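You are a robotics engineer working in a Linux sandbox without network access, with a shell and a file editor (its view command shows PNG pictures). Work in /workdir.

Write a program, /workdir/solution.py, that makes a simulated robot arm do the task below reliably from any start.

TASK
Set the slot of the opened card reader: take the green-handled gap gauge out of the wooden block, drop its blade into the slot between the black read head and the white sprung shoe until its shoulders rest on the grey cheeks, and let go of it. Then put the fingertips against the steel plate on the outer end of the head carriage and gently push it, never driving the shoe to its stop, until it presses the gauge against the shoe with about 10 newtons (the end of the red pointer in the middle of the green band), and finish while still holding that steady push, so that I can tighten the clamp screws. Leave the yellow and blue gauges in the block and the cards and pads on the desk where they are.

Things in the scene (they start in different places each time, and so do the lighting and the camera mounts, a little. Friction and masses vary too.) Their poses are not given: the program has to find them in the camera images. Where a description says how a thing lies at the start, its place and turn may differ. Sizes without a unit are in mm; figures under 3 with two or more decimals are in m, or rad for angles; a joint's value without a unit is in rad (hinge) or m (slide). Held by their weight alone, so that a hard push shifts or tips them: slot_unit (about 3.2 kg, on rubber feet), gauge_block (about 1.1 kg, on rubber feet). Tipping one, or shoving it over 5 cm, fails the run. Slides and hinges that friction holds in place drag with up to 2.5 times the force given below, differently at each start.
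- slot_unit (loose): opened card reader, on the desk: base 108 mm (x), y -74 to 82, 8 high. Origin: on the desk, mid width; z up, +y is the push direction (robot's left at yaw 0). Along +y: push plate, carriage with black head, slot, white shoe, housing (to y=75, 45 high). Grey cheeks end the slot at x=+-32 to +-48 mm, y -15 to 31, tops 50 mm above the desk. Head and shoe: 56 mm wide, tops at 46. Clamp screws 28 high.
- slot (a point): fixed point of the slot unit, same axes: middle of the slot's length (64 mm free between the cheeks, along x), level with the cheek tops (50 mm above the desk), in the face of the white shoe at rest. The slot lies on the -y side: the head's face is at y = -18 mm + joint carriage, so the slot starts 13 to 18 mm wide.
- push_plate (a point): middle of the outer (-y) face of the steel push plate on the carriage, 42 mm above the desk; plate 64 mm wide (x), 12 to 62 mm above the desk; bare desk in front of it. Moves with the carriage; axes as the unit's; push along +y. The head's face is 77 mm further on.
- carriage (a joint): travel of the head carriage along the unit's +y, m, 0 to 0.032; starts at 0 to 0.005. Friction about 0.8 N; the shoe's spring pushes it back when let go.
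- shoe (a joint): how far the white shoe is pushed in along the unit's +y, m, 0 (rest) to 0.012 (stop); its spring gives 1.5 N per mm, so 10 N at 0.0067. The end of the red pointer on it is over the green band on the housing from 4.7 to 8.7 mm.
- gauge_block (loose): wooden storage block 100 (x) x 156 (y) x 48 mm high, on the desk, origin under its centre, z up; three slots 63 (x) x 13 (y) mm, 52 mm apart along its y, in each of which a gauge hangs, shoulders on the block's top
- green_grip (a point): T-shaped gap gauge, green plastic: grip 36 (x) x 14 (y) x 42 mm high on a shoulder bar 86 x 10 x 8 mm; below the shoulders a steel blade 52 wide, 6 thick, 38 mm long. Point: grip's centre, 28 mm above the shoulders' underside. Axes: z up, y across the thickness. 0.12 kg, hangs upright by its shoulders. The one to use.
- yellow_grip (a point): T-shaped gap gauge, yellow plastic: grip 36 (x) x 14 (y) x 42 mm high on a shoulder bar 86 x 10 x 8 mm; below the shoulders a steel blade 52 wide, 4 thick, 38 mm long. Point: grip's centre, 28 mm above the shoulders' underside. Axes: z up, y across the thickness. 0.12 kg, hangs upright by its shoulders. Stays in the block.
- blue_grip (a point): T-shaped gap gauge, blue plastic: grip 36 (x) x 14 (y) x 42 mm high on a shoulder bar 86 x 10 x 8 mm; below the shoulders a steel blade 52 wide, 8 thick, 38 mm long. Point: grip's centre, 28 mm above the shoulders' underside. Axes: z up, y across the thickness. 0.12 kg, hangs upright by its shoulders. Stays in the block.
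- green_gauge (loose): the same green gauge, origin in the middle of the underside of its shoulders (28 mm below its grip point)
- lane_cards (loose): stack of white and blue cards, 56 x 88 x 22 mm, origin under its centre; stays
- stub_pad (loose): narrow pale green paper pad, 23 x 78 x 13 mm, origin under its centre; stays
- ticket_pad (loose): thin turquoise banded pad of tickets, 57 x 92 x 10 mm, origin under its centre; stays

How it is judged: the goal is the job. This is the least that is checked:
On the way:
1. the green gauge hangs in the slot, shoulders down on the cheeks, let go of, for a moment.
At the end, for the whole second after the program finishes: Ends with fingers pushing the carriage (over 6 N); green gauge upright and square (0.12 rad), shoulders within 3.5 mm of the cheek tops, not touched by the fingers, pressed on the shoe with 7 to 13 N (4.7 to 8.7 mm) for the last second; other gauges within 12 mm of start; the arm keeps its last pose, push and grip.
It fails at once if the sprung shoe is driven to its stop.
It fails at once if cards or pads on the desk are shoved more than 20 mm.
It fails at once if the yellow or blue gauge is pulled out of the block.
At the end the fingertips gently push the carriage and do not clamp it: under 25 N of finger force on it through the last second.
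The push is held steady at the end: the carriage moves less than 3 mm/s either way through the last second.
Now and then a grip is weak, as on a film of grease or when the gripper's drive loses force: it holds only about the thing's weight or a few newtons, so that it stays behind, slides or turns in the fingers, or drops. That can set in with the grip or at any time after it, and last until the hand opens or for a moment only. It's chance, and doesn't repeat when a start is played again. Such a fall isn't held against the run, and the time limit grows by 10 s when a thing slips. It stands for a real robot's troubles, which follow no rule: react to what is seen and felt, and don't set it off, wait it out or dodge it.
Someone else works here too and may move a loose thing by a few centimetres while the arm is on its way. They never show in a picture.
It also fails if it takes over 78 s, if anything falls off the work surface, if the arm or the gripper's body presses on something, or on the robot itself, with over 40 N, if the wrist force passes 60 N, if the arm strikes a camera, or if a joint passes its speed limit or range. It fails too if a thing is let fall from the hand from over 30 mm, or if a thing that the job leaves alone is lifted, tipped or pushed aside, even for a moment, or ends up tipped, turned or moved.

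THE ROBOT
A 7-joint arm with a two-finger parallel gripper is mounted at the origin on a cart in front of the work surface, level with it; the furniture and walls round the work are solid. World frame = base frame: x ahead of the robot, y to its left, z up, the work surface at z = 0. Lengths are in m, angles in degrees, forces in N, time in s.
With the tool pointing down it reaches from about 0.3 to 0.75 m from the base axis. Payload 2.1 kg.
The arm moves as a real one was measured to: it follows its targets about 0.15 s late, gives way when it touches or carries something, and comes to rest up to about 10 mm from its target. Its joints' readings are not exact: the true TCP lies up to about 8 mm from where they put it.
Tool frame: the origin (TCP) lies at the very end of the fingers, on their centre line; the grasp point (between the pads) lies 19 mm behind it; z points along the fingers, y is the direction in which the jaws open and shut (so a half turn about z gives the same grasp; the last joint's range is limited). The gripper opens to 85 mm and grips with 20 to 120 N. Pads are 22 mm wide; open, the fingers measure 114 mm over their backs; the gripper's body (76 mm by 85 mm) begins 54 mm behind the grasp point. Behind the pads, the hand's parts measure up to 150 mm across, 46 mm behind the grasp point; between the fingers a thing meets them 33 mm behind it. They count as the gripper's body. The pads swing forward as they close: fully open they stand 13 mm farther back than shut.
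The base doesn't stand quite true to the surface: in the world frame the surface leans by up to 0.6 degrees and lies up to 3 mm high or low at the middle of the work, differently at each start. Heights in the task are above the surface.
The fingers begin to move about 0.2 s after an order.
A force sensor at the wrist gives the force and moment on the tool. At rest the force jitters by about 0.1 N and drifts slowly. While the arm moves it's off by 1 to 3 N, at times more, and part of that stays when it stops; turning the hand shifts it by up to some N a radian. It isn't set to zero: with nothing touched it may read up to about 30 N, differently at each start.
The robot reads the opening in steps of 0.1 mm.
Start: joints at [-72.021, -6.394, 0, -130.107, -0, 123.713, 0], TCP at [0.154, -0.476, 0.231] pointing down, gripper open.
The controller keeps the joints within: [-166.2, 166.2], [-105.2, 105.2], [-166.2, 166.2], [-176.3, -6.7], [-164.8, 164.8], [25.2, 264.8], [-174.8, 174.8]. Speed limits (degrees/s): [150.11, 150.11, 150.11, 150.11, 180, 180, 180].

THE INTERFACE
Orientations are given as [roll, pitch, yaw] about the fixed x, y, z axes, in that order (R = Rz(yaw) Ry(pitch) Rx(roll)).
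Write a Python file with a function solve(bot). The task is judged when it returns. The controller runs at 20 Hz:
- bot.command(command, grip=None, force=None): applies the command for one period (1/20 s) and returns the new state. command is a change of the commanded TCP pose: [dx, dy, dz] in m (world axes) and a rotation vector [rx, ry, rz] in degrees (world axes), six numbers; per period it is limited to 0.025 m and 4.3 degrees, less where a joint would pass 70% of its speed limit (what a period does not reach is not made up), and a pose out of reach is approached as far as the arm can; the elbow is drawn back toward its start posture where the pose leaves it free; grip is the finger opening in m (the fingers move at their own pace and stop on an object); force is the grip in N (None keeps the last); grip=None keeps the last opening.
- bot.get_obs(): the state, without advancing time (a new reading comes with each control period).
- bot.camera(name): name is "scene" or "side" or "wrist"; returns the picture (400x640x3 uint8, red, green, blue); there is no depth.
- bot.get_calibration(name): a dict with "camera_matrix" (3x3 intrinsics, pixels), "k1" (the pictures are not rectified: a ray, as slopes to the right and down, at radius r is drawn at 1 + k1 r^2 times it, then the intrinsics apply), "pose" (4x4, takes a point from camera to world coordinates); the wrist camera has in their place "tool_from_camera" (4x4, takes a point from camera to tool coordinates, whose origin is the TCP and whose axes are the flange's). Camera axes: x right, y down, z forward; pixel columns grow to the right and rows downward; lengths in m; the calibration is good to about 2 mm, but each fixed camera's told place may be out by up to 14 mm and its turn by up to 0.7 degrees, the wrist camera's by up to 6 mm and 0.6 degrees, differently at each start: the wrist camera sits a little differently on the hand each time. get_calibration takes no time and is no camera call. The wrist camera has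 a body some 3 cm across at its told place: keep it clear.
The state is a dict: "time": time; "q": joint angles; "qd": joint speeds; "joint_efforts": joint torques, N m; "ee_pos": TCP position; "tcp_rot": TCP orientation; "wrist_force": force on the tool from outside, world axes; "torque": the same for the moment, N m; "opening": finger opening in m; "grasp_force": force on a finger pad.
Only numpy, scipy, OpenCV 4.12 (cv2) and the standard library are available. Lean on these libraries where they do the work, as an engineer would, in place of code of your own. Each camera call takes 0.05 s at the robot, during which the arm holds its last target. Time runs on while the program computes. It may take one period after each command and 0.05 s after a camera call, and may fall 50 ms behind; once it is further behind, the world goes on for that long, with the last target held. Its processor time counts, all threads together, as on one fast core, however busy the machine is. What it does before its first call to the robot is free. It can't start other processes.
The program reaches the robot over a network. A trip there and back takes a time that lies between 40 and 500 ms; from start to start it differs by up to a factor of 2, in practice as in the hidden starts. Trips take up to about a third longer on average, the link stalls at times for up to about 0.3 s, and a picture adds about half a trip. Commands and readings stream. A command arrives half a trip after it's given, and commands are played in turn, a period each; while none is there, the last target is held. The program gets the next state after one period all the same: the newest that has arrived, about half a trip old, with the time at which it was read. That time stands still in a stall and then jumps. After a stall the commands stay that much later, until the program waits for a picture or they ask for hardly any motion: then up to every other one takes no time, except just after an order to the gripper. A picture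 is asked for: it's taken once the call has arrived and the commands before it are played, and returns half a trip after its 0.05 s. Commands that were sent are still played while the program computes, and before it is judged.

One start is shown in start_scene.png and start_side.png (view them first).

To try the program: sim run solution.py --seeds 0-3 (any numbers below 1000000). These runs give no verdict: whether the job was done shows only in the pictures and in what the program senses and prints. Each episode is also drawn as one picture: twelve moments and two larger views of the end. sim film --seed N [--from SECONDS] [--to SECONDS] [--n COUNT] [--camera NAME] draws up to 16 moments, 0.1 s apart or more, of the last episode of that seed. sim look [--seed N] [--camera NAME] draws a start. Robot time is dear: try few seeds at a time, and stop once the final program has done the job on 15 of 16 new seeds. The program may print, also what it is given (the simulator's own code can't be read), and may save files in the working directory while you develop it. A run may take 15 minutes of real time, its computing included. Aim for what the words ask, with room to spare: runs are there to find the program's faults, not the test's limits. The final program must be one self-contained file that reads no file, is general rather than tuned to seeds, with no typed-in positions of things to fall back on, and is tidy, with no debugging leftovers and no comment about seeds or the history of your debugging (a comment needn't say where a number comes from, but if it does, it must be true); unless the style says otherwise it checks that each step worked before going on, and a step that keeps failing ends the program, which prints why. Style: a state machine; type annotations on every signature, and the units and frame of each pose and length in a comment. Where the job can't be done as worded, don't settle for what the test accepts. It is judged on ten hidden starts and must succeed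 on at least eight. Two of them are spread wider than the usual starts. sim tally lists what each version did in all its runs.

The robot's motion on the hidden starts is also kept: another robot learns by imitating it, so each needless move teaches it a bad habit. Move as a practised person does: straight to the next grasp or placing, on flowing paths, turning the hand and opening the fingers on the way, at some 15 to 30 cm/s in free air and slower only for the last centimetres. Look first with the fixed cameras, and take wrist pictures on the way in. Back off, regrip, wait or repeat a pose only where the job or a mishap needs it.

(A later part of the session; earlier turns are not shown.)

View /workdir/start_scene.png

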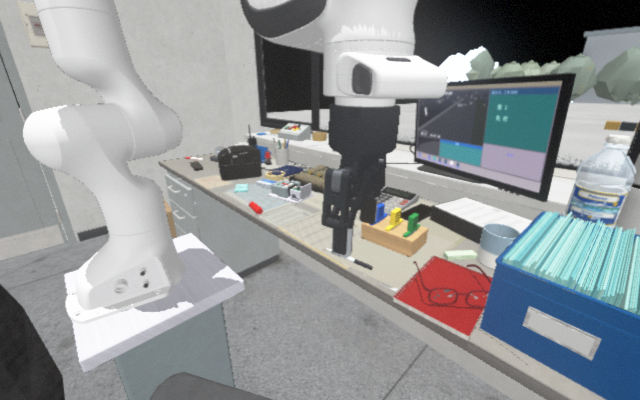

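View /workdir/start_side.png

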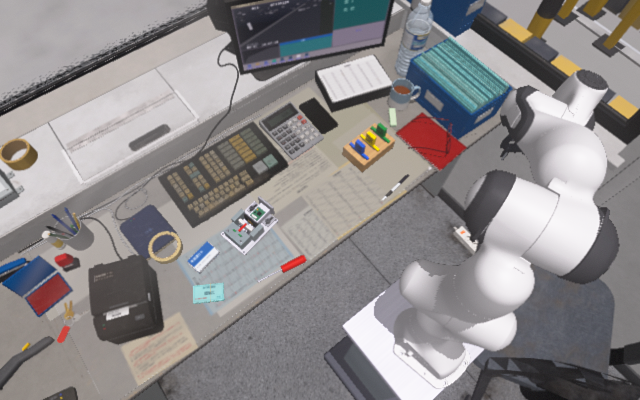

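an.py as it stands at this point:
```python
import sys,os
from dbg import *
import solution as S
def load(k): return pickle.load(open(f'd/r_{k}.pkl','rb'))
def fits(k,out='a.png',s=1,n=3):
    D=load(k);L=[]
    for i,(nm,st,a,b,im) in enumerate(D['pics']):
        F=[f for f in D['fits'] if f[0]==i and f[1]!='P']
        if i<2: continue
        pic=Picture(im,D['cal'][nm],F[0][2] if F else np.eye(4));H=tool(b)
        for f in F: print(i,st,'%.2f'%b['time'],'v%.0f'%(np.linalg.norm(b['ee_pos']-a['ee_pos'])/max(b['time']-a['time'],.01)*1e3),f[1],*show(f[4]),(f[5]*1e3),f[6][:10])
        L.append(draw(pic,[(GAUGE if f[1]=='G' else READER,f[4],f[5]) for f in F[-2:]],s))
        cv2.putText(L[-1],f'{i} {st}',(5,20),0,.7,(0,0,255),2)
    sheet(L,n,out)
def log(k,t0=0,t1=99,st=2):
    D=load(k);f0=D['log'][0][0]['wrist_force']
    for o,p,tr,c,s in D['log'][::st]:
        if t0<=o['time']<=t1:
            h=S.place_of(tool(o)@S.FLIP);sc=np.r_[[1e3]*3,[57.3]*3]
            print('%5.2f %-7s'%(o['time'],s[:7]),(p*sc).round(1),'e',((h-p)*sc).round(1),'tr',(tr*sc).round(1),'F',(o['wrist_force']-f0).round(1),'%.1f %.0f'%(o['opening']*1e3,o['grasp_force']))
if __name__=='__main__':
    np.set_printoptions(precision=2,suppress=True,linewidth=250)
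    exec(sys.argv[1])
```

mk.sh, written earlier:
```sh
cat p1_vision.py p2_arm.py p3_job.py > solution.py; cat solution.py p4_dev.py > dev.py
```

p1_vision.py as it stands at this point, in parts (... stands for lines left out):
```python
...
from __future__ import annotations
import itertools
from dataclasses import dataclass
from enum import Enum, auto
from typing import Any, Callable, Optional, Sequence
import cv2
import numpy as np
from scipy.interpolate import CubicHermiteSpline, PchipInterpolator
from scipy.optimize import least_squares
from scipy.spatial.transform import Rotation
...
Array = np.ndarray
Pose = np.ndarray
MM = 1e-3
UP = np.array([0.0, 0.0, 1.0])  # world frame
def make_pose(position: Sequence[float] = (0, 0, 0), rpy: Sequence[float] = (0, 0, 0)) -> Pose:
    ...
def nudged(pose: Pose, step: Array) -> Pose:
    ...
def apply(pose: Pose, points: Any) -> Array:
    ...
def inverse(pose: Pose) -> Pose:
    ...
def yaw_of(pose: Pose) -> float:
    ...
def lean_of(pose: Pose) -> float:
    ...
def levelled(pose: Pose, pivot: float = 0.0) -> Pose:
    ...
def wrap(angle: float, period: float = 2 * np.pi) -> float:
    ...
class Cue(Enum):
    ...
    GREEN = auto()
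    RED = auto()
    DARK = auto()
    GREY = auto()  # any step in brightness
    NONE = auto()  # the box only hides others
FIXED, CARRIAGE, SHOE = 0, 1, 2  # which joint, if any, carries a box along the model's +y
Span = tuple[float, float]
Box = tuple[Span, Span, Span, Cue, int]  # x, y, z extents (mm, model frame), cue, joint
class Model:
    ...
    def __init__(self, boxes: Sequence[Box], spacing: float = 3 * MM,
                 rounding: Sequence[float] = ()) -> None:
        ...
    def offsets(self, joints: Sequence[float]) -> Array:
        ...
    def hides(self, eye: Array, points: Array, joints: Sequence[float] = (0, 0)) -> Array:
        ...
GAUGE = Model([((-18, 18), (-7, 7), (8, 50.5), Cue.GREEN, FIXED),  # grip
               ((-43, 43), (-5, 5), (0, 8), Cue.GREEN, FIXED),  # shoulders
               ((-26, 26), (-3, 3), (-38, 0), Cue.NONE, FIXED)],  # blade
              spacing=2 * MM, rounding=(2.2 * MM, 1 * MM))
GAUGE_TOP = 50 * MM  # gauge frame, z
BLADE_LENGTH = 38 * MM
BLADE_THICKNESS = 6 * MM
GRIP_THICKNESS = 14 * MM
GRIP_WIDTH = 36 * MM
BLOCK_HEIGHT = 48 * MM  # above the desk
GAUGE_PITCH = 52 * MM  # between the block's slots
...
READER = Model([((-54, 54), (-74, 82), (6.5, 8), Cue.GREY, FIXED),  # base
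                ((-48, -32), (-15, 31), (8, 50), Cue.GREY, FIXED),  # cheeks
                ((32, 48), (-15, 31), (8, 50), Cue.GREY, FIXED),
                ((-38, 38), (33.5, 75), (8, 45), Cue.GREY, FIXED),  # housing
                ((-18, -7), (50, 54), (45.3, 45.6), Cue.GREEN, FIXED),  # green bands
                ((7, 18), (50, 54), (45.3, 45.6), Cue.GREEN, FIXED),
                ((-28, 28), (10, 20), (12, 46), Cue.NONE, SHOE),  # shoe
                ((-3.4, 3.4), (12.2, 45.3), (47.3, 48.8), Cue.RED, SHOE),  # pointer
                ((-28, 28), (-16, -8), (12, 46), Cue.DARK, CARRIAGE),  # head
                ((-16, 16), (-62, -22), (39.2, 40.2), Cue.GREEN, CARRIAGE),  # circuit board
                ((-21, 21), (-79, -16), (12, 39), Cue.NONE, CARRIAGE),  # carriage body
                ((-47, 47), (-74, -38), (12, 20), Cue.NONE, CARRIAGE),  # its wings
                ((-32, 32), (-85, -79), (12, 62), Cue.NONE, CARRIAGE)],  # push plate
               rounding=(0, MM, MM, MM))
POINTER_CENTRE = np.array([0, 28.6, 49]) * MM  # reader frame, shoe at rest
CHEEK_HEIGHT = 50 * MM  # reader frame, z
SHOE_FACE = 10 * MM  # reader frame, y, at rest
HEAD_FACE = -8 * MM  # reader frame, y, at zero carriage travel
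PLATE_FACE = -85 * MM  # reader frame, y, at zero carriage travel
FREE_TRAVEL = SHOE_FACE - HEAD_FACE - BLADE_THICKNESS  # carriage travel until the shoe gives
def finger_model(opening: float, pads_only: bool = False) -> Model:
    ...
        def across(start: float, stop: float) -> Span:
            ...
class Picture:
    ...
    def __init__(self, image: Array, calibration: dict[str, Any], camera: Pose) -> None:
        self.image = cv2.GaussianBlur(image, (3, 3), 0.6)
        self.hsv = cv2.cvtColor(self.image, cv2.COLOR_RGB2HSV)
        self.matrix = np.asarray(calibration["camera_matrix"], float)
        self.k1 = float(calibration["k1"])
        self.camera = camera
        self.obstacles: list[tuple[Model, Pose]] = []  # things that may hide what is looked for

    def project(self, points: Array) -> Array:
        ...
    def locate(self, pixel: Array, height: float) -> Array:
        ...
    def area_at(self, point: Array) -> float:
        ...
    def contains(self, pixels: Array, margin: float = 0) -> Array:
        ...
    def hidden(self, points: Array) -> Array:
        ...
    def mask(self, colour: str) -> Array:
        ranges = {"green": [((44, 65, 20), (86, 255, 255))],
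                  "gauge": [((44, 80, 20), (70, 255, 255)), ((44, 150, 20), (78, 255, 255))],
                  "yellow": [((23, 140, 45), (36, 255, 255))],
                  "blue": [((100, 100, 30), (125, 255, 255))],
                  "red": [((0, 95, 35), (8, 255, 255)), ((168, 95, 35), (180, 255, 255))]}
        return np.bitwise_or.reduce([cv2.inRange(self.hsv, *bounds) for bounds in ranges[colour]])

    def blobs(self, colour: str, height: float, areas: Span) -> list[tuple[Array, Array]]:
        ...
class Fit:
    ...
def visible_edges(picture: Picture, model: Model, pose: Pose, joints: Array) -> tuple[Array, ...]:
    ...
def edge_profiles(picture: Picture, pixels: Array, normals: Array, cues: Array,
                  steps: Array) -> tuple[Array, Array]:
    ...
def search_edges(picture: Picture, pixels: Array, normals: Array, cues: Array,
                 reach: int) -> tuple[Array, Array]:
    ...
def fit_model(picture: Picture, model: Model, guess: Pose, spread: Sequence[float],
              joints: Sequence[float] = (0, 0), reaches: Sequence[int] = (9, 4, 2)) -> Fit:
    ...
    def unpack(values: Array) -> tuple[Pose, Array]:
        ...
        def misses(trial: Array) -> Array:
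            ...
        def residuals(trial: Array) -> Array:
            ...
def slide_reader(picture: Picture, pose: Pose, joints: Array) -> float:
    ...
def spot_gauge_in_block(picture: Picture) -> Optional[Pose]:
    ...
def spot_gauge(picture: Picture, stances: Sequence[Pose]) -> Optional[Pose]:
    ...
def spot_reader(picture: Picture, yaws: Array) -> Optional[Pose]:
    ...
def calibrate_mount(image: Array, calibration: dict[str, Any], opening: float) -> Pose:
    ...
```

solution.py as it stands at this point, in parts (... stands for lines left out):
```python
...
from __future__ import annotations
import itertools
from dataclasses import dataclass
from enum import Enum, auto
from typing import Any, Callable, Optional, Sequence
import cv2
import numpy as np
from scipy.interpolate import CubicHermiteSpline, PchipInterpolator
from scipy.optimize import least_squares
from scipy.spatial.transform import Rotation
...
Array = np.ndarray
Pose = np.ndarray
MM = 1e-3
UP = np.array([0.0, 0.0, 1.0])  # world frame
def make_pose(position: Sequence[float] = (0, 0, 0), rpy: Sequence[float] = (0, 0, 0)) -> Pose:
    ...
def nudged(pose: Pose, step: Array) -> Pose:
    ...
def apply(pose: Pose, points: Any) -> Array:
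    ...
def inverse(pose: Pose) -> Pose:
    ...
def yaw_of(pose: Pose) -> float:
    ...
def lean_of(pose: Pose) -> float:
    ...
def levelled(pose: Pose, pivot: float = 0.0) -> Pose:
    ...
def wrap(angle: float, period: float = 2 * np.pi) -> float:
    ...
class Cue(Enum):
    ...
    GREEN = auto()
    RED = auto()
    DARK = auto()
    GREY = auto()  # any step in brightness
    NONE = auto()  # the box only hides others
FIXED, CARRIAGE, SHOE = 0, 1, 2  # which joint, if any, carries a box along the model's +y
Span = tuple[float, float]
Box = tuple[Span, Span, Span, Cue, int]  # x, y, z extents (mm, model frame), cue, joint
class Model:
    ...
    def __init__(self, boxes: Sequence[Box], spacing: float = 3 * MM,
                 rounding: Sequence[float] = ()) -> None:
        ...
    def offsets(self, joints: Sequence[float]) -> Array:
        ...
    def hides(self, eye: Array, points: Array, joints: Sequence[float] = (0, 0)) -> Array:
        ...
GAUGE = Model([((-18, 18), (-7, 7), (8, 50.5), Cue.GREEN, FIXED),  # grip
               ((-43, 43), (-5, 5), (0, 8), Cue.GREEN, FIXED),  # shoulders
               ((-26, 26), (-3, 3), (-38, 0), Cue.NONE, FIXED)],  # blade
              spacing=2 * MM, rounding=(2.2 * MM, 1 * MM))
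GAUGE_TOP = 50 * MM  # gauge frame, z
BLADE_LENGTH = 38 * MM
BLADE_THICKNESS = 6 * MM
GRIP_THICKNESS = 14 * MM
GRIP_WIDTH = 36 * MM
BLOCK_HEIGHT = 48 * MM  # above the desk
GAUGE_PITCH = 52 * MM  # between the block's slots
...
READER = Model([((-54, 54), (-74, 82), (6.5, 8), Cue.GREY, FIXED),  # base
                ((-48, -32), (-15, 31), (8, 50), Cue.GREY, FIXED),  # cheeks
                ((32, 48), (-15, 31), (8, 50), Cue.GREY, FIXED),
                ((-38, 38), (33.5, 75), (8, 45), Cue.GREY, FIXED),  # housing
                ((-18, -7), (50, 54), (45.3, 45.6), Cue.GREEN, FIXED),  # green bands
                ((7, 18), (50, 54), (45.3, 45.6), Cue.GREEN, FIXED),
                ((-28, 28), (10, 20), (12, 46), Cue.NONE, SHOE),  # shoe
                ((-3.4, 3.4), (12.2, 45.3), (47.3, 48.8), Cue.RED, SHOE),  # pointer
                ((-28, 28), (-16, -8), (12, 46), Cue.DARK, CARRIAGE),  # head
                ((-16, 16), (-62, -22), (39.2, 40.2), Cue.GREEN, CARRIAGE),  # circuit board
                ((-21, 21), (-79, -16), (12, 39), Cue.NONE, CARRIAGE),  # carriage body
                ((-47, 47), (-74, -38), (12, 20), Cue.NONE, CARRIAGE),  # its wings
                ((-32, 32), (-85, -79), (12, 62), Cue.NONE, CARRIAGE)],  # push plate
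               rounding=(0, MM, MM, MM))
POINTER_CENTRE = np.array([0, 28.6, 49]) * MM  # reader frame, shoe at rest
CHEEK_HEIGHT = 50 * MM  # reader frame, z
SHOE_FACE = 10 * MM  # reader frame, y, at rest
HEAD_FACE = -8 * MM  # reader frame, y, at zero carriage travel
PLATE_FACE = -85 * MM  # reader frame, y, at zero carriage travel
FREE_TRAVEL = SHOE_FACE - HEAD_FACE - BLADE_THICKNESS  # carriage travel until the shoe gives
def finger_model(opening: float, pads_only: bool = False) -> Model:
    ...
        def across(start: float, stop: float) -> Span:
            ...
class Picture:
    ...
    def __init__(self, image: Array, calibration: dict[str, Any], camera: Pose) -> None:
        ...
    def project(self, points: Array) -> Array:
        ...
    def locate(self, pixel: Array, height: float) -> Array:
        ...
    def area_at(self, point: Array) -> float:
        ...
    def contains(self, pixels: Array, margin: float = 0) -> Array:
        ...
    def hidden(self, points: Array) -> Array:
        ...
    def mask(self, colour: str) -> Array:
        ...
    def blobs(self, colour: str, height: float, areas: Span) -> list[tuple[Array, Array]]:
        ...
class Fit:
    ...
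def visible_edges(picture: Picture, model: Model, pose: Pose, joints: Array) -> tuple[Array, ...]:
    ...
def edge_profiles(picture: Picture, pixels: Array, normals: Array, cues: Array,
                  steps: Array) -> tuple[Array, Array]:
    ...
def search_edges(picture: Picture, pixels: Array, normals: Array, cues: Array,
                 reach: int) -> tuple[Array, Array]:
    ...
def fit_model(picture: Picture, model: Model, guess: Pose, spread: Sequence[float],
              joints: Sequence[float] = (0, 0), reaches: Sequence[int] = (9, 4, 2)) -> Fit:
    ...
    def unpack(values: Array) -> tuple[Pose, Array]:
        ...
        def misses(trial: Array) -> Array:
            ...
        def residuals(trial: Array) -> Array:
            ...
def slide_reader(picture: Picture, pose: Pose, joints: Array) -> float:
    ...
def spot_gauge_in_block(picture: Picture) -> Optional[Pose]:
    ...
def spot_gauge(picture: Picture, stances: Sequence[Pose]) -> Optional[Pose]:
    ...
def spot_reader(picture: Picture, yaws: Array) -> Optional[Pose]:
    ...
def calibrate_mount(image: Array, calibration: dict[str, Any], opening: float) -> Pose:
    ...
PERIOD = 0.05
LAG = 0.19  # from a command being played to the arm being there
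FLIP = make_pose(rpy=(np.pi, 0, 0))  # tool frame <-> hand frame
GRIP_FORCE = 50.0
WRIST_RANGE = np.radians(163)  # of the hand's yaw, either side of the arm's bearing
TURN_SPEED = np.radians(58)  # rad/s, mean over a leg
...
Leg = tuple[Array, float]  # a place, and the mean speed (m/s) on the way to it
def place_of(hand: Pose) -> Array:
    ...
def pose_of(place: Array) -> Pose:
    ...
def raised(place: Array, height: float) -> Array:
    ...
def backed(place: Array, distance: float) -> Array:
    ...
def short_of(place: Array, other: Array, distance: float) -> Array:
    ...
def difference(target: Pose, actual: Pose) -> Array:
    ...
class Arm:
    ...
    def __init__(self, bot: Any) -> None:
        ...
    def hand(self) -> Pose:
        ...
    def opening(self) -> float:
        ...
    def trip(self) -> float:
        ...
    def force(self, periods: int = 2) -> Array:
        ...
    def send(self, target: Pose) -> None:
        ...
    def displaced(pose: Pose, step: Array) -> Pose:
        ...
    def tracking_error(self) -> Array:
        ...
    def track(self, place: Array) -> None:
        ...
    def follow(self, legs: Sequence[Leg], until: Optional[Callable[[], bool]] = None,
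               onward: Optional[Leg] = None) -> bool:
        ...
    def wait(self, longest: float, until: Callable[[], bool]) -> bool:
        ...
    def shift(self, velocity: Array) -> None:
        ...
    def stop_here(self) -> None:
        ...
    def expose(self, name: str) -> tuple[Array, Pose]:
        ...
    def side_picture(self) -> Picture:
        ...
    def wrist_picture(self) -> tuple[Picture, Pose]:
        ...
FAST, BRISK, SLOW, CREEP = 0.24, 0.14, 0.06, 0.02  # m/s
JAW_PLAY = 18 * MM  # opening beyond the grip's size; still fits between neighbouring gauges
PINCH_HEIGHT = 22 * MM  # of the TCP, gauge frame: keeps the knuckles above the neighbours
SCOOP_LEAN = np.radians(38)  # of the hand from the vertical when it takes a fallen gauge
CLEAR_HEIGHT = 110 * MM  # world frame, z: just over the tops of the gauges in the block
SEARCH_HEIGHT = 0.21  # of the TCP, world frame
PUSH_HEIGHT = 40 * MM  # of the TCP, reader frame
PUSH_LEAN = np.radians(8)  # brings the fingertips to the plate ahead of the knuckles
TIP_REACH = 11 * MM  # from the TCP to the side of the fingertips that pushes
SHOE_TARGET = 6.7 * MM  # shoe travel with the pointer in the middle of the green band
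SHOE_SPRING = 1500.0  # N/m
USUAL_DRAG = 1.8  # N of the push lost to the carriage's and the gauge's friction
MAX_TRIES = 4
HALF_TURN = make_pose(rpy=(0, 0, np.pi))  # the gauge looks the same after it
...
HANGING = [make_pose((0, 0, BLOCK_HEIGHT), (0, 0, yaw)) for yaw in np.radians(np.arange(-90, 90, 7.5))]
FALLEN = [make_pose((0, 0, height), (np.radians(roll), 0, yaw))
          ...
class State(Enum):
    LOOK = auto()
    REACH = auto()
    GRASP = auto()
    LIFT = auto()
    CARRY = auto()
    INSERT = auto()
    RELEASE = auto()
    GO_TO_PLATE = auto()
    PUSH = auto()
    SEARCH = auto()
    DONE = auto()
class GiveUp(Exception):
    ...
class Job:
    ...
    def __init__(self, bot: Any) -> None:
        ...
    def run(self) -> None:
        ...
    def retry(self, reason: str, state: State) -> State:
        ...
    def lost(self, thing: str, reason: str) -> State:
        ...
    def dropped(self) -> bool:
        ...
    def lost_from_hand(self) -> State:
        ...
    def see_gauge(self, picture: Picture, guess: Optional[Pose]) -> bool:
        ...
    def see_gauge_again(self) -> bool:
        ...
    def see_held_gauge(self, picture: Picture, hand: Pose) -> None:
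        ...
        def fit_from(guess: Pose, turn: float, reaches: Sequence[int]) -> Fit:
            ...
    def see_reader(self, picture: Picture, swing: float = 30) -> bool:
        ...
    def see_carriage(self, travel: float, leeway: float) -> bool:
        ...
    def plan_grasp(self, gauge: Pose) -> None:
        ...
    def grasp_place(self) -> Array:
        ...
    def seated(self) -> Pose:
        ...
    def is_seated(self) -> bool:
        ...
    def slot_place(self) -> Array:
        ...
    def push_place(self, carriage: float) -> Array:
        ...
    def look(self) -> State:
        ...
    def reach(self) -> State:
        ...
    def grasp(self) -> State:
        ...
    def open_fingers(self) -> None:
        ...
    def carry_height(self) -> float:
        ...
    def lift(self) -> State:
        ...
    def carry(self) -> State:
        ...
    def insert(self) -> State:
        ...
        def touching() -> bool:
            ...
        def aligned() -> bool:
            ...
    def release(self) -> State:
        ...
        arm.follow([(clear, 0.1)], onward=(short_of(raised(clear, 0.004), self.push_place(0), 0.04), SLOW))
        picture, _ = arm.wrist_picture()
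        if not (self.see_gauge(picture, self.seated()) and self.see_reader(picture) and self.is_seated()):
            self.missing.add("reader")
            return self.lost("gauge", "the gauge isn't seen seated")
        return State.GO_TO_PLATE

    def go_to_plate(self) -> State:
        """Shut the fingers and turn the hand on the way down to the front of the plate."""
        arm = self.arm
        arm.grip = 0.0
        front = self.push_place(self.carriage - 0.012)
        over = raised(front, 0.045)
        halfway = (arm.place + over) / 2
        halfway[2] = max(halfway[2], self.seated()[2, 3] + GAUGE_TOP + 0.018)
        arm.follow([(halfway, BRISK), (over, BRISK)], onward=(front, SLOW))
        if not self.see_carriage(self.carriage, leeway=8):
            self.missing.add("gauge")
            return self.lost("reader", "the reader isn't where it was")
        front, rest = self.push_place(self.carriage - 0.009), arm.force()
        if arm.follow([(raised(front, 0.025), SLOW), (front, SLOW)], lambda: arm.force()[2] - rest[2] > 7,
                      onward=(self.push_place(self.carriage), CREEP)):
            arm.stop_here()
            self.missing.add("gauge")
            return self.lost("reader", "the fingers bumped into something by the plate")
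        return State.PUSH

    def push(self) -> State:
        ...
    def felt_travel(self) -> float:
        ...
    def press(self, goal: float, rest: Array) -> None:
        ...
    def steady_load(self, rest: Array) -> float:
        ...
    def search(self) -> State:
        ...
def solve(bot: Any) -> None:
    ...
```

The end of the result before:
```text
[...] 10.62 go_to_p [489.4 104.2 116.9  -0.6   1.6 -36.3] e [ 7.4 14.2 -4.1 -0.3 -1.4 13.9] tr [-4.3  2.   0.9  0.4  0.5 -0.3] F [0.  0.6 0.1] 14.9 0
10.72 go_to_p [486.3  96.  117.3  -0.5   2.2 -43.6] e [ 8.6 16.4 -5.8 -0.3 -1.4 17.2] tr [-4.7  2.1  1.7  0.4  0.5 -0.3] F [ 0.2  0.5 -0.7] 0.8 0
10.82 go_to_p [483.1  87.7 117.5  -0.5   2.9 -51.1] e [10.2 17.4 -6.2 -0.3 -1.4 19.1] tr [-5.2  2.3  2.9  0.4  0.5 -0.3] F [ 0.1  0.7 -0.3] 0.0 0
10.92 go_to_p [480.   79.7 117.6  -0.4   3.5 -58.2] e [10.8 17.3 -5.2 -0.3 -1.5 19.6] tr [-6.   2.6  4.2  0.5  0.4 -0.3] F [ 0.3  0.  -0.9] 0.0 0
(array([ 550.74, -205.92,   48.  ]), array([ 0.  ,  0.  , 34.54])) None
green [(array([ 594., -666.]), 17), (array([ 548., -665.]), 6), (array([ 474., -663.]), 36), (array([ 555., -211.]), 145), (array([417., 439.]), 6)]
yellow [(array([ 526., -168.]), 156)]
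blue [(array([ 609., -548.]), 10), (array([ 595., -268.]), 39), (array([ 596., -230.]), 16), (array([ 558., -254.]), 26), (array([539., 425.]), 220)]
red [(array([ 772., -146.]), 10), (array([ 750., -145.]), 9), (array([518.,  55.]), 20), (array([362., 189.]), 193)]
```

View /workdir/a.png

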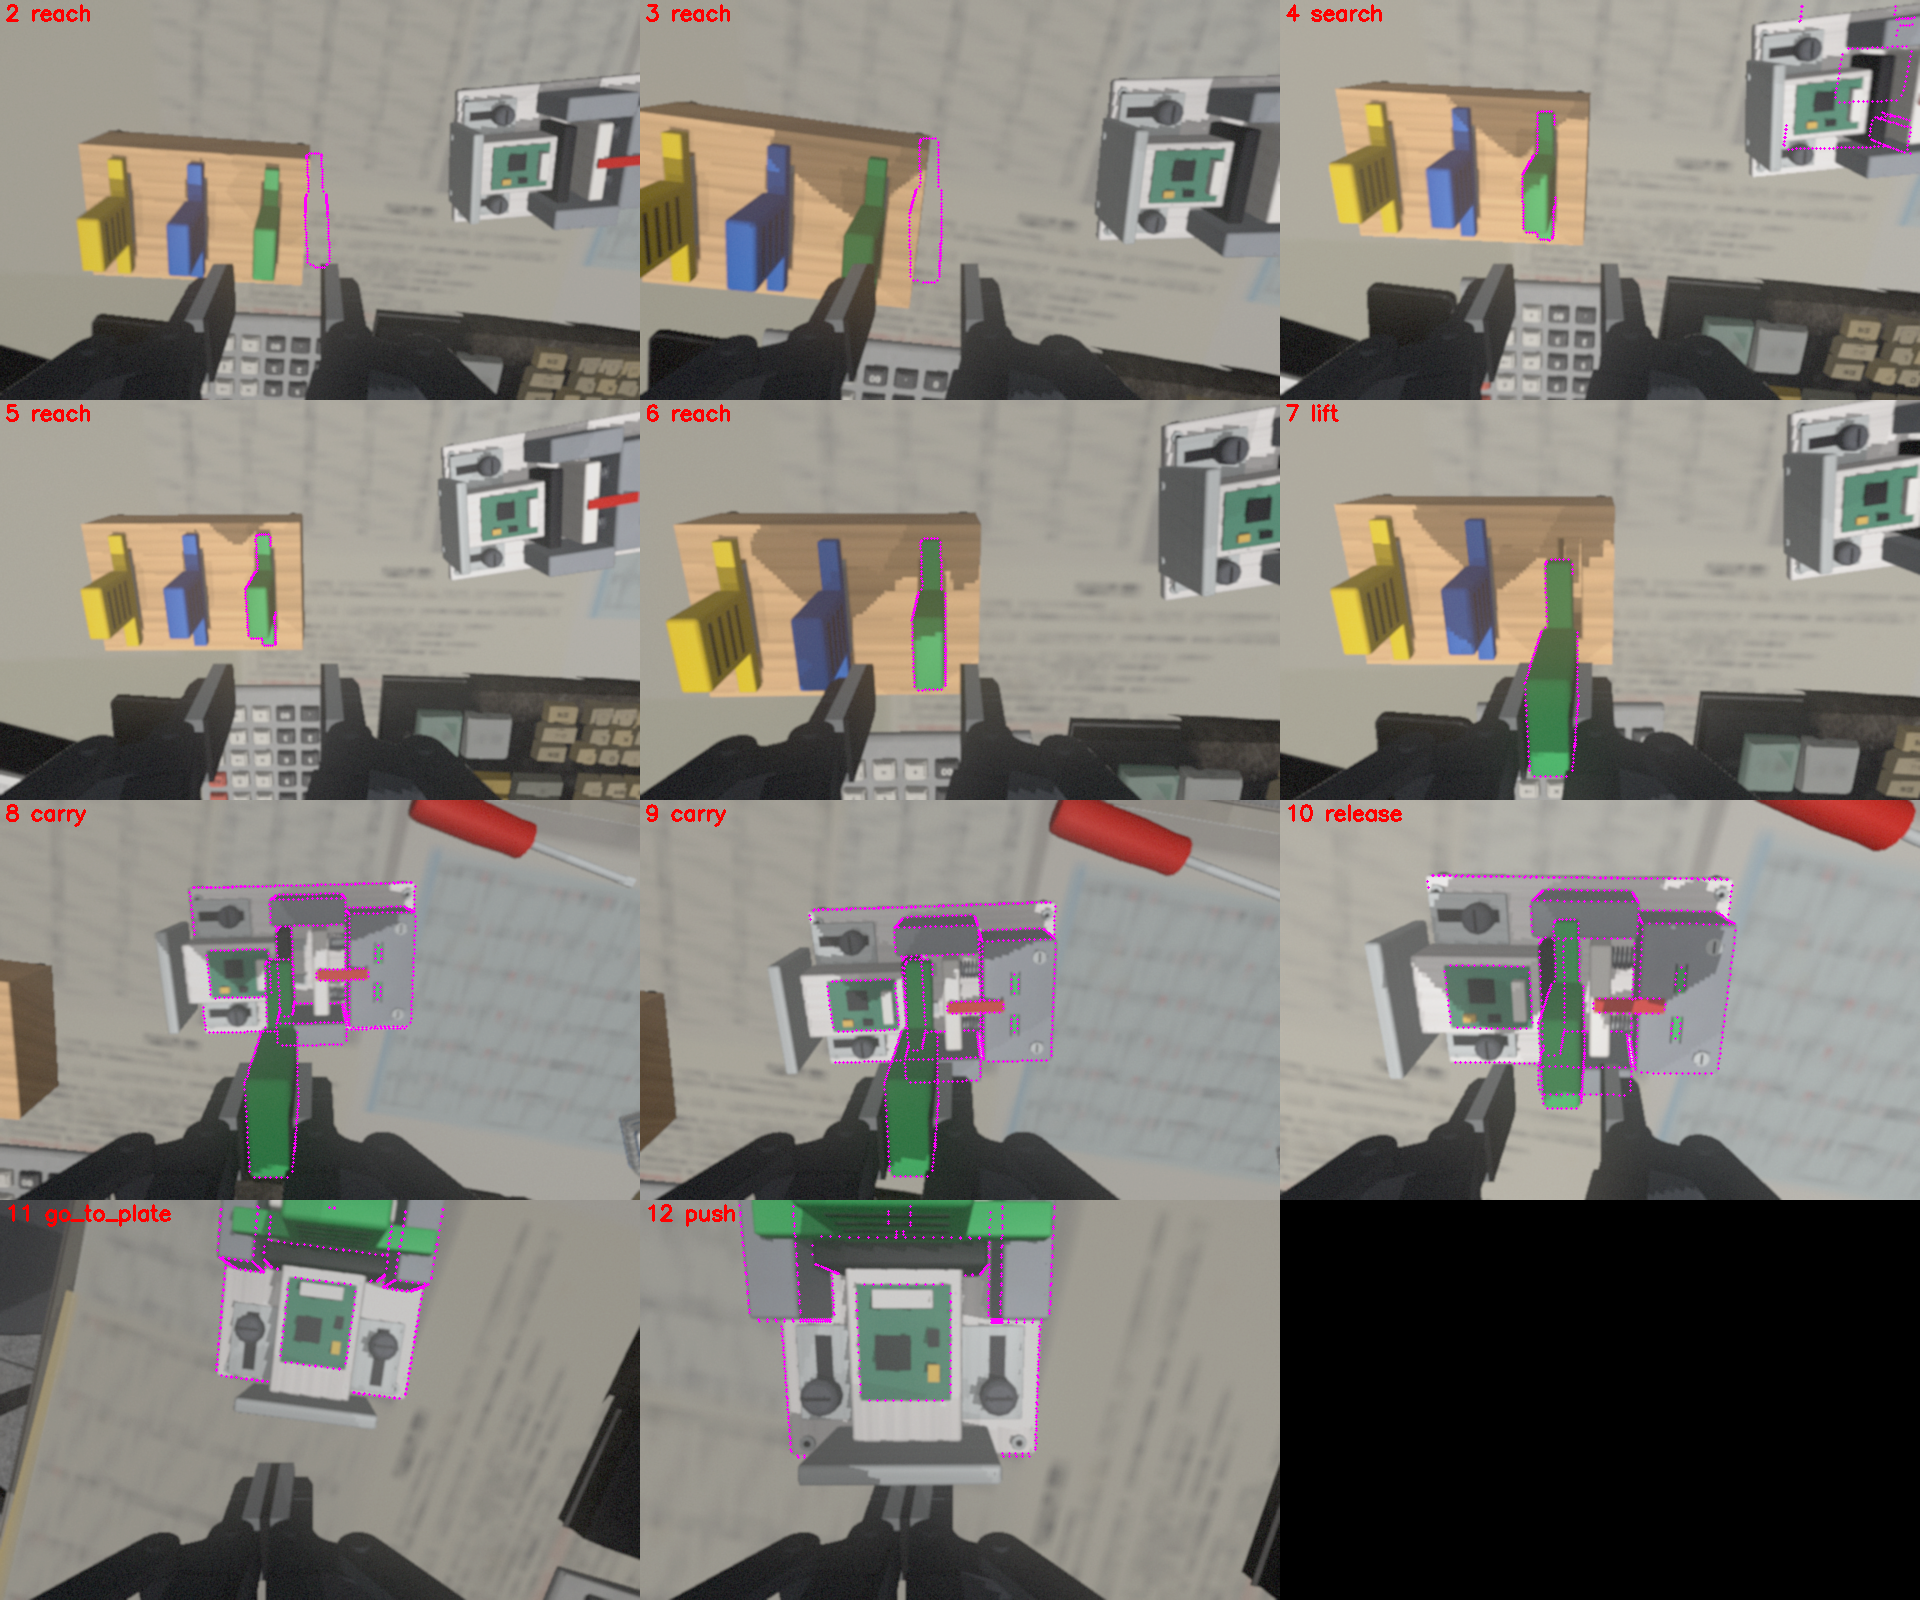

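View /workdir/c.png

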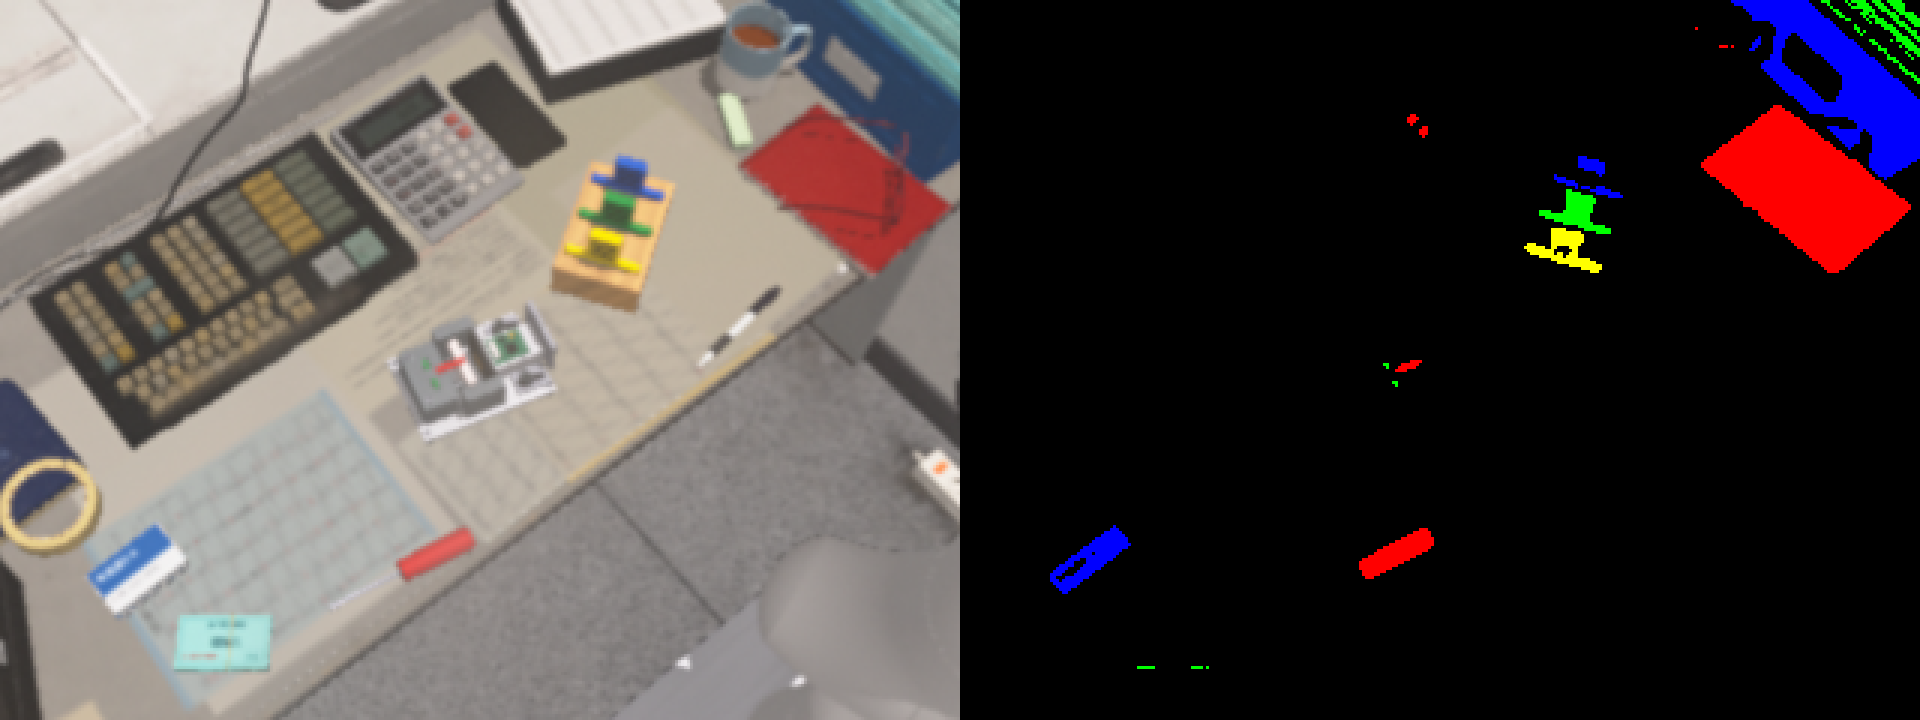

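```bash
cd /workdir; python3 - <<'E'
s=open('p1_vision.py').read()
s=s.replace('''        self.image = cv2.GaussianBlur(image, (3, 3), 0.6)
''','''        sample = image[::8, ::8].reshape(-1, 3)
        haze = np.maximum(np.percentile(sample, 2, axis=0) - 8, 0)
        tint = np.median((sample - haze + 1) / np.maximum((sample - haze + 1).mean(1, keepdims=True), 1), axis=0)
        table = np.clip((np.arange(256)[:, None, None] - haze) / tint, 0, 255).astype(np.uint8)
        self.image = cv2.LUT(cv2.GaussianBlur(image, (3, 3), 0.6), table)  # haze and tint taken out
''')
open('p1_vision.py','w').write(s)
E
sh mk.sh; cat > col.py <<'E'
from an import *
import p1_vision as V
def st(p,P):
    px=p.project(P);px=px[p.contains(px)&~p.hidden(P)].round().astype(int)
    return np.percentile(p.hsv[px[:,1],px[:,0]],[15,85],axis=0).T.ravel().round() if len(px)>3 else None
L=[];g=np.random.rand(80,3)
for fn in sorted(glob.glob('d/old/r_*')+glob.glob('d/r_*')):
    D=pickle.load(open(fn,'rb'));o=[]
    for w,s,P in (('G','reach',(g*[30,8,1]+[-15,-4,49])*MM),('G','release',(g*[30,8,1]+[-15,-4,49])*MM),('R','go_to_plate',(g*[28,5,0]+[-14,-58,40])*MM)):
        F=[f for f in D['fits'] if f[1]==w and D['pics'][f[0]][1]==s]
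        if F:
            f=F[-1];p=Picture(D['pics'][f[0]][4],D['cal']['wrist'],f[2]);o.append(st(p,apply(f[4],P+(0,f[5][0],0))))
    print(fn[-13:],*o)
    p=Picture(D['pics'][0][4],D['cal']['side'],D['cal']['side']['pose']);a=spot_gauge_in_block(p);b=spot_reader(p,np.radians(np.arange(-88,89,4)))
    print('     ',None if a is None else S.place_of(a)[[0,1,5]],None if b is None else S.place_of(b)[[0,1,5]])
    m=np.dstack([p.mask('blue'),p.mask('green')|p.mask('yellow'),p.mask('red')|p.mask('yellow')])
    L.append(np.hstack([p.image[80:320,150:470,::-1],m[80:320,150:470]]))
sheet(L,3,'a.png')
E
python3 col.py
```

View /workdir/a.png

```text
_122_3975.pkl [ 70.  71. 192. 201.  88.  90.] [ 68.  68. 188. 197.  93.  95.] [ 79.  81. 127. 132. 109. 113.]
      [ 0.62 -0.24  0.41] [ 0.52  0.12 -0.14]
_175_4021.pkl [ 65.  66. 157. 164.  84.  86.] [ 66.  67. 179. 191.  80.  82.] [ 75.  76. 107. 113. 105. 121.]
      [ 0.61 -0.36  0.02] [ 0.51  0.24 -0.35]
r_21_3728.pkl [ 69.  70. 191. 200.  63.  65.] [ 67.  69. 192. 208.  66.  68.] [ 78.  80. 122. 129.  92.  95.]
      [ 0.54 -0.33  0.37] [ 0.5   0.08 -0.28]
_266_3927.pkl [ 69.  70. 186. 201.  64. 125.]
      [ 0.63 -0.31  0.08] [ 0.55  0.19 -0.28]
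_283_3798.pkl [ 69.  69. 179. 187. 101. 105.] [ 68.  69. 189. 196. 102. 105.] [ 74.  76. 122. 129.  86. 104.]
      [ 0.58 -0.17 -0.17] [0.56 0.03 0.28]
_318_4021.pkl [ 66.  68. 182. 197.  69.  70.] [ 67.  68. 199. 207.  78.  80.] [ 75.  78. 102. 115.  60.  64.]
      [ 0.58 -0.27 -0.14] [0.51 0.11 0.28]
_343_4020.pkl [ 67.  68. 191. 196.  86.  88.]
      [ 0.52 -0.19 -0.49] [ 0.5   0.16 -0.35]
r_39_3904.pkl [ 68.  70. 189. 201.  57. 115.] [ 66.  68. 187. 203.  59.  61.] [ 75.  78. 121. 129.  76.  79.]
      [ 0.48 -0.16  0.01] [ 0.49  0.19 -0.35]
r_90_3989.pkl [ 68.  69. 199. 210.  67.  69.] [ 67.  68. 206. 215.  78.  80.] [ 75.  79. 125. 145.  44.  47.]
      [ 0.54 -0.25  0.15] [ 0.49 -0.    0.  ]
_260_4197.pkl [ 70.  71. 189. 202.  67. 117.] [ 68.  69. 199. 206.  68.  70.] [ 77.  80. 118. 132.  54.  57.]
      [ 0.55 -0.21  0.58] [ 0.51  0.02 -0.28]
_292_3845.pkl [ 59.  67. 132. 156.  85. 148.] [ 66.  67. 151. 158.  87.  92.] [ 80.  82.  99. 105. 101. 104.]
      [ 0.57 -0.11  0.15] [0.5  0.1  0.14]
_343_4020.pkl [ 67.  68. 189. 197.  87.  89.] [ 67.  67. 189. 197.  88.  89.] [ 72.  74. 115. 121. 104. 107.]
      [ 0.52 -0.19 -0.49] [ 0.5   0.16 -0.35]
r_70_3978.pkl [ 71.  71. 179. 186. 130. 136.] [ 68.  69. 195. 203.  88. 101.] [ 78.  81. 139. 151.  58.  83.]
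      [ 0.55 -0.25  0.58] [ 0.5   0.13 -0.35]
```

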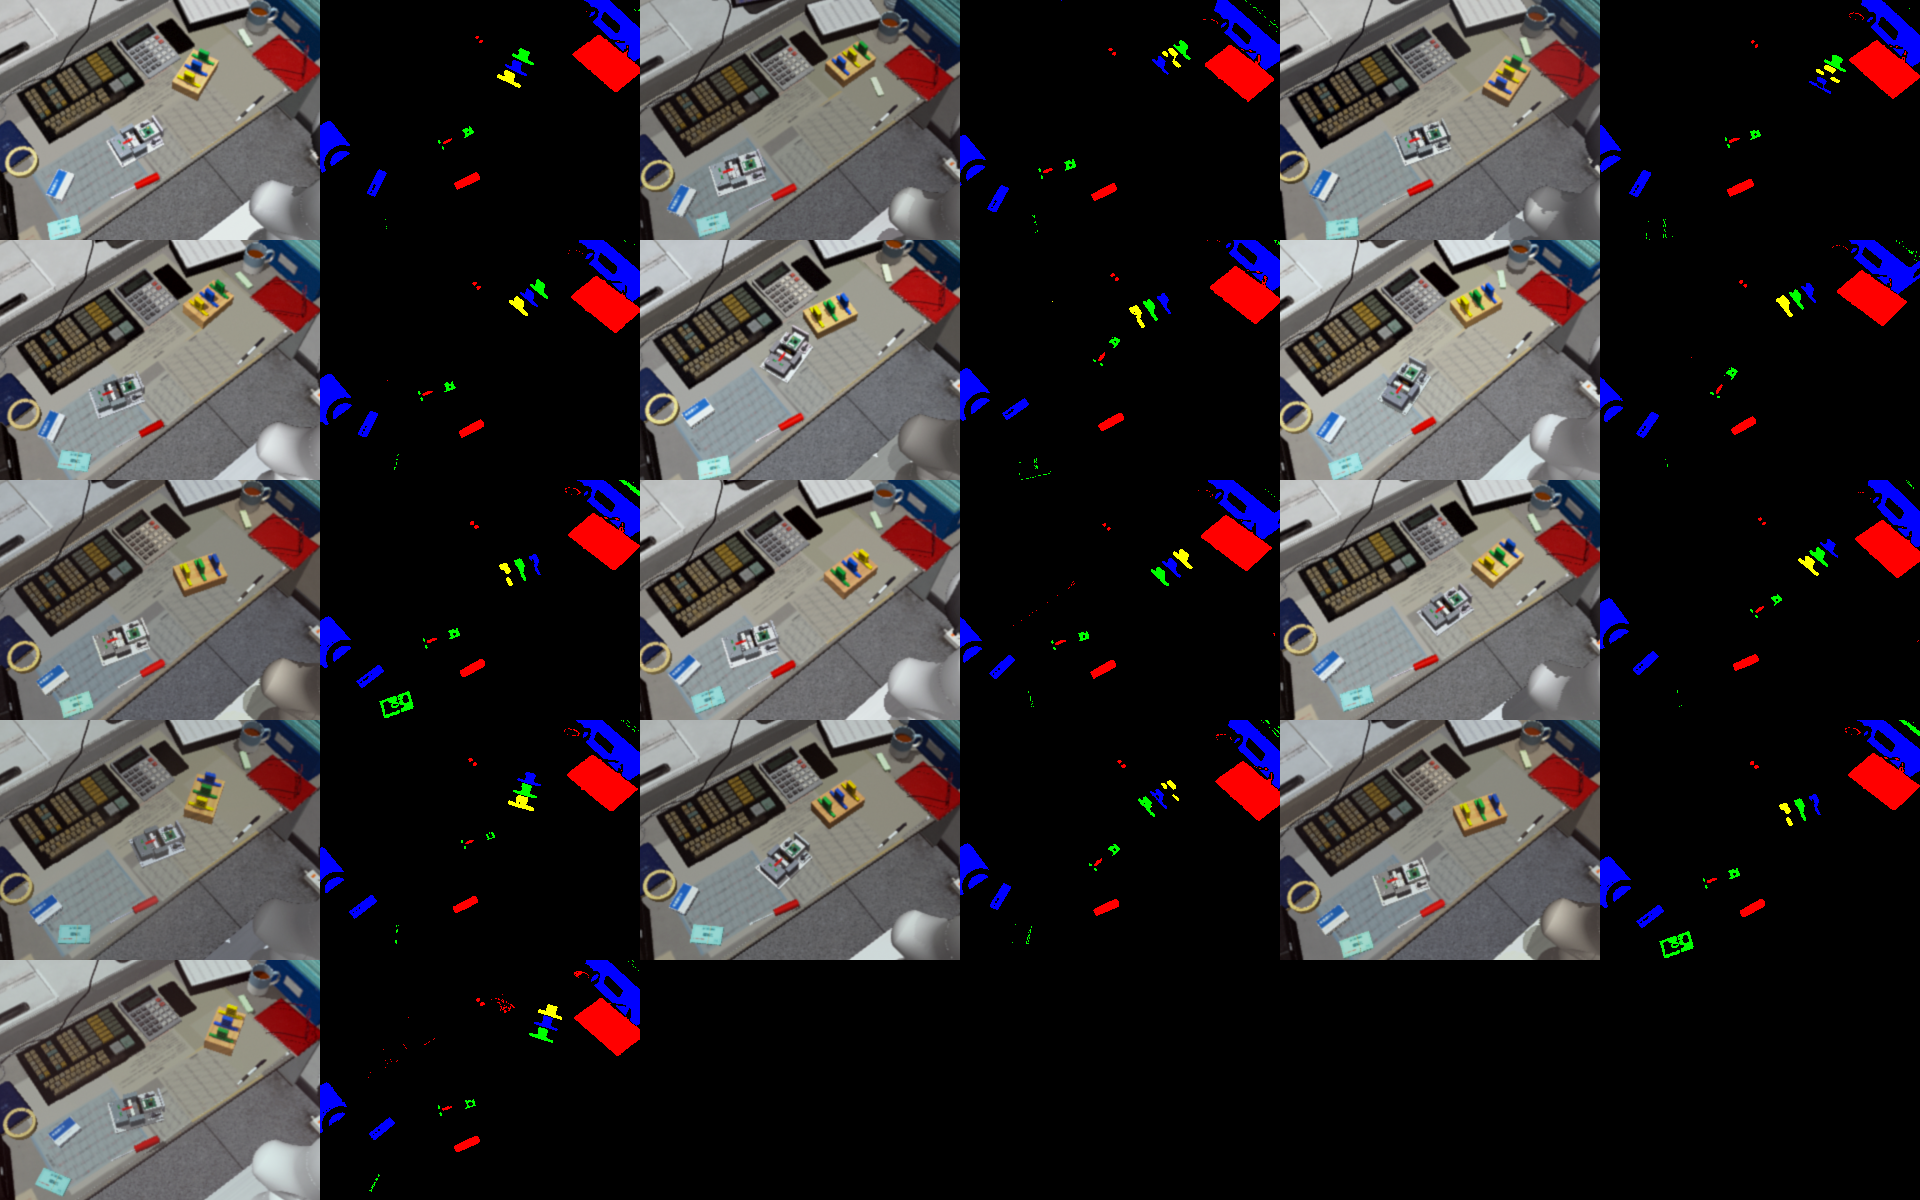

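```bash
cd /workdir; python3 - <<'E'
s=open('p1_vision.py').read()
s=s.replace("((44, 65, 20), (86, 255, 255))","((44, 55, 20), (88, 255, 255))").replace("[((44, 80, 20), (70, 255, 255)), ((44, 150, 20), (78, 255, 255))]","[((44, 90, 20), (73, 255, 255)), ((44, 160, 20), (80, 255, 255))]").replace("((23, 140, 45)","((22, 135, 45)")
open('p1_vision.py','w').write(s)
E
cat > hook.py <<'E'
_n={}
def _hook(J,c,grip):
    key='%d'%(abs(J.arm.calibration['side']['pose'][0,3])*1e4);st,k=_PLAN.get(key,('',0))
    s=_EV[-1][1];_n[s]=_n.get(s,0)+1
    if s==st and _n[s]==k:_n['open']=6
    if _n.get('open',0)>0:_n['open']-=1;grip=.03
    return c,grip
_g=Job.grasp_place;_l=Job.lift
def _mis(J): return _PLAN.get('%d'%(abs(J.arm.calibration['side']['pose'][0,3])*1e4),('',0))
def _gp(J):
    st,k=_mis(J)
    return _g(J)+np.array([0,0,k[0],0,k[1],0]) if st=='mis' else _g(J)
def _lf(J):
    if _mis(J)[0]=='mis':print('true in hand',place_of(J.in_hand)*[1e3,1e3,1e3,57,57,57]);J.in_hand=inverse(J.pinch)
    r=_l(J);print('seen in hand',place_of(J.in_hand)*[1e3,1e3,1e3,57,57,57]);return r
Job.grasp_place=_gp;Job.lift=_lf
E
sh mk.sh; (cat dev.py hook.py; echo "_PLAN={'39':('carry',8),'318':('lift',1),'266':('mis',(.012,.3)),'90':('carry',3),'175':('carry',28),'283':('insert',6)}") > devh.py; sim run devh.py --seeds 0-5
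```

```text
seed 0: ran (27.06 s, 0.12 s of it while the program computed)
  peaks (forces smoothed over 0.04 s; joint_speed as a share of its limit): {'wrist_N': 11.7, 'joint_speed': 0.7}
  printed:
    seen in hand [ -1.38  -0.26 -18.45  -0.16   0.13  -6.13]
    6.5 s: the gauge slipped out of the fingers
    seen in hand [-18.06   1.16 -14.8   46.5   -1.02  87.84]
    Holding: shoe in by 6.2 mm (9.3 N), push 11.7 N.
    gauge in reader [ 2.31 13.51 50.04] 0.81 min supports [('G', array([0.92, 0.  , 0.  , 0.  ])), ('R', array([0.5 , 0.  , 0.25, 0.14]))]
    39_3904 look@0.0 reach@0.3 grasp@3.1 lift@4.4 carry@5.4 search@6.5 reach@7.0 grasp@9.9 lift@11.3 carry@12.8 insert@17.6 release@19.4 go_to_plate@20.4 push@22.4
seed 1: ran (21.37 s, 0.06 s of it while the program computed)
  peaks (forces smoothed over 0.04 s; joint_speed as a share of its limit): {'wrist_N': 12.38, 'joint_speed': 0.31}
  printed:
    5.0 s: the gauge slipped out of the fingers
    seen in hand [ -1.52   0.   -20.23   0.     0.1   16.91]
    seen in hand [ -5.07   0.09 -22.61  -0.45   0.19  15.96]
    Holding: shoe in by 6.4 mm (9.6 N), push 12.6 N.
    gauge in reader [ 3.64 13.64 50.06] 0.98 min supports [('G', array([0.92, 0.  , 0.  , 0.  ])), ('R', array([0., 0., 0., 0.]))]
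    318_4021 look@0.0 reach@0.2 grasp@3.0 lift@4.3 search@5.0 reach@5.5 grasp@6.5 lift@7.8 carry@8.8 insert@11.1 release@12.6 go_to_plate@13.4 push@16.0
seed 2: ran (18.87 s, 0.1 s of it while the program computed)
  peaks (forces smoothed over 0.04 s; joint_speed as a share of its limit): {'wrist_N': 11.79, 'joint_speed': 0.63}; upsets: ['slot_unit was moved 19 mm at 8.1 s']
  printed:
    true in hand [ 11.29   0.   -33.47   0.   -16.88   0.  ]
    seen in hand [ 15.47   0.53 -40.5    0.38 -16.93  -0.13]
    Holding: shoe in by 6.4 mm (9.6 N), push 11.8 N.
    gauge in reader [-1.65 13.87 50.04] 0.89 min supports [('G', array([0., 0., 0., 0.])), ('R', array([0.82, 0.  , 0.77, 0.25]))]
    266_3927 look@0.0 reach@0.3 grasp@3.8 lift@5.2 carry@6.1 insert@9.3 release@10.9 go_to_plate@11.7 push@14.3
seed 3: ran (28.48 s, 0.22 s of it while the program computed)
  peaks (forces smoothed over 0.04 s; joint_speed as a share of its limit): {'wrist_N': 15.45, 'joint_speed': 0.7}; upsets: ['slot_unit was moved 25 mm at 2.8 s']
  printed:
    seen in hand [  0.07   0.03 -21.6    0.31   0.09  -0.08]
    6.2 s: the gauge slipped out of the fingers
    10.3 s: the fingers bumped into something
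    seen in hand [-17.75   0.23 -15.94  50.07  -0.64  89.38]
    15.6 s: the reader isn't where it was
    21.2 s: the blade missed the slot
    23.3 s: the blade missed the slot
    25.2 s: the blade missed the slot
    Stopped: the blade missed the slot, 4 times.
    90_3989 look@0.0 reach@0.3 grasp@3.0 lift@4.3 carry@5.3 search@6.2 reach@7.3 grasp@9.8 reach@10.3 grasp@11.4 lift@12.7 carry@13.9 search@15.6 carry@17.5 insert@19.6 carry@21.2 insert@21.8 carry@23.3 insert@23.7 carry@25.2 insert@25.6
seed 4: ran (17.66 s)
  peaks (forces smoothed over 0.04 s; joint_speed as a share of its limit): {'wrist_N': 21.6, 'joint_speed': 0.37}
  printed:
    seen in hand [ -0.6    0.24 -23.25   0.24   0.13   0.38]
    8.1 s: the gauge slipped out of the fingers
    11.9 s: the fingers bumped into something
    13.3 s: the fingers bumped into something
    14.8 s: the fingers bumped into something
    Stopped: the fingers bumped into something, 4 times.
    175_4021 look@0.0 reach@0.3 grasp@3.1 lift@4.7 carry@6.0 search@8.1 reach@8.6 grasp@11.5 reach@11.9 grasp@12.9 reach@13.3 grasp@14.4 reach@14.8 grasp@15.9
seed 5: ran (28.82 s, 0.25 s of it while the program computed)
  peaks (forces smoothed over 0.04 s; joint_speed as a share of its limit): {'wrist_N': 13.2, 'joint_speed': 0.36}
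  printed:
    5.3 s: the gauge slipped out of the fingers
    seen in hand [ -1.36   0.   -18.6    0.     0.07  16.91]
    8.9 s: the gauge slipped out of the fingers
    seen in hand [ -1.33   0.   -20.15   0.     0.21  16.91]
    seen in hand [ -1.65   0.17 -19.66   0.25   0.22  11.23]
    15.8 s: the blade missed the slot
    18.4 s: the blade missed the slot
    Holding: shoe in by 6.5 mm (9.7 N), push 11.7 N.
    gauge in reader [ 4.95 13.83 50.02] 0.94 min supports [('G', array([0.23, 0.  , 0.  , 0.  ])), ('R', array([0.85, 0.  , 0.57, 0.43]))]
    283_3798 look@0.0 reach@0.2 grasp@3.2 lift@4.6 search@5.3 reach@5.9 grasp@7.1 lift@8.3 search@8.9 reach@9.4 grasp@10.6 lift@11.8 carry@12.7 insert@14.3 carry@15.8 insert@16.3 carry@18.4 insert@18.9 release@20.7 go_to_plate@21.3 push@23.9
seed 0 drawn, picture: /workdir/pics/film_32_0.png
seed 1 drawn, picture: /workdir/pics/film_32_1.png
seed 2 drawn, picture: /workdir/pics/film_32_2.png
seed 3 drawn, picture: /workdir/pics/film_32_3.png
seed 4 drawn, picture: /workdir/pics/film_32_4.png
seed 5 drawn, picture: /workdir/pics/film_32_5.png
6 run
```

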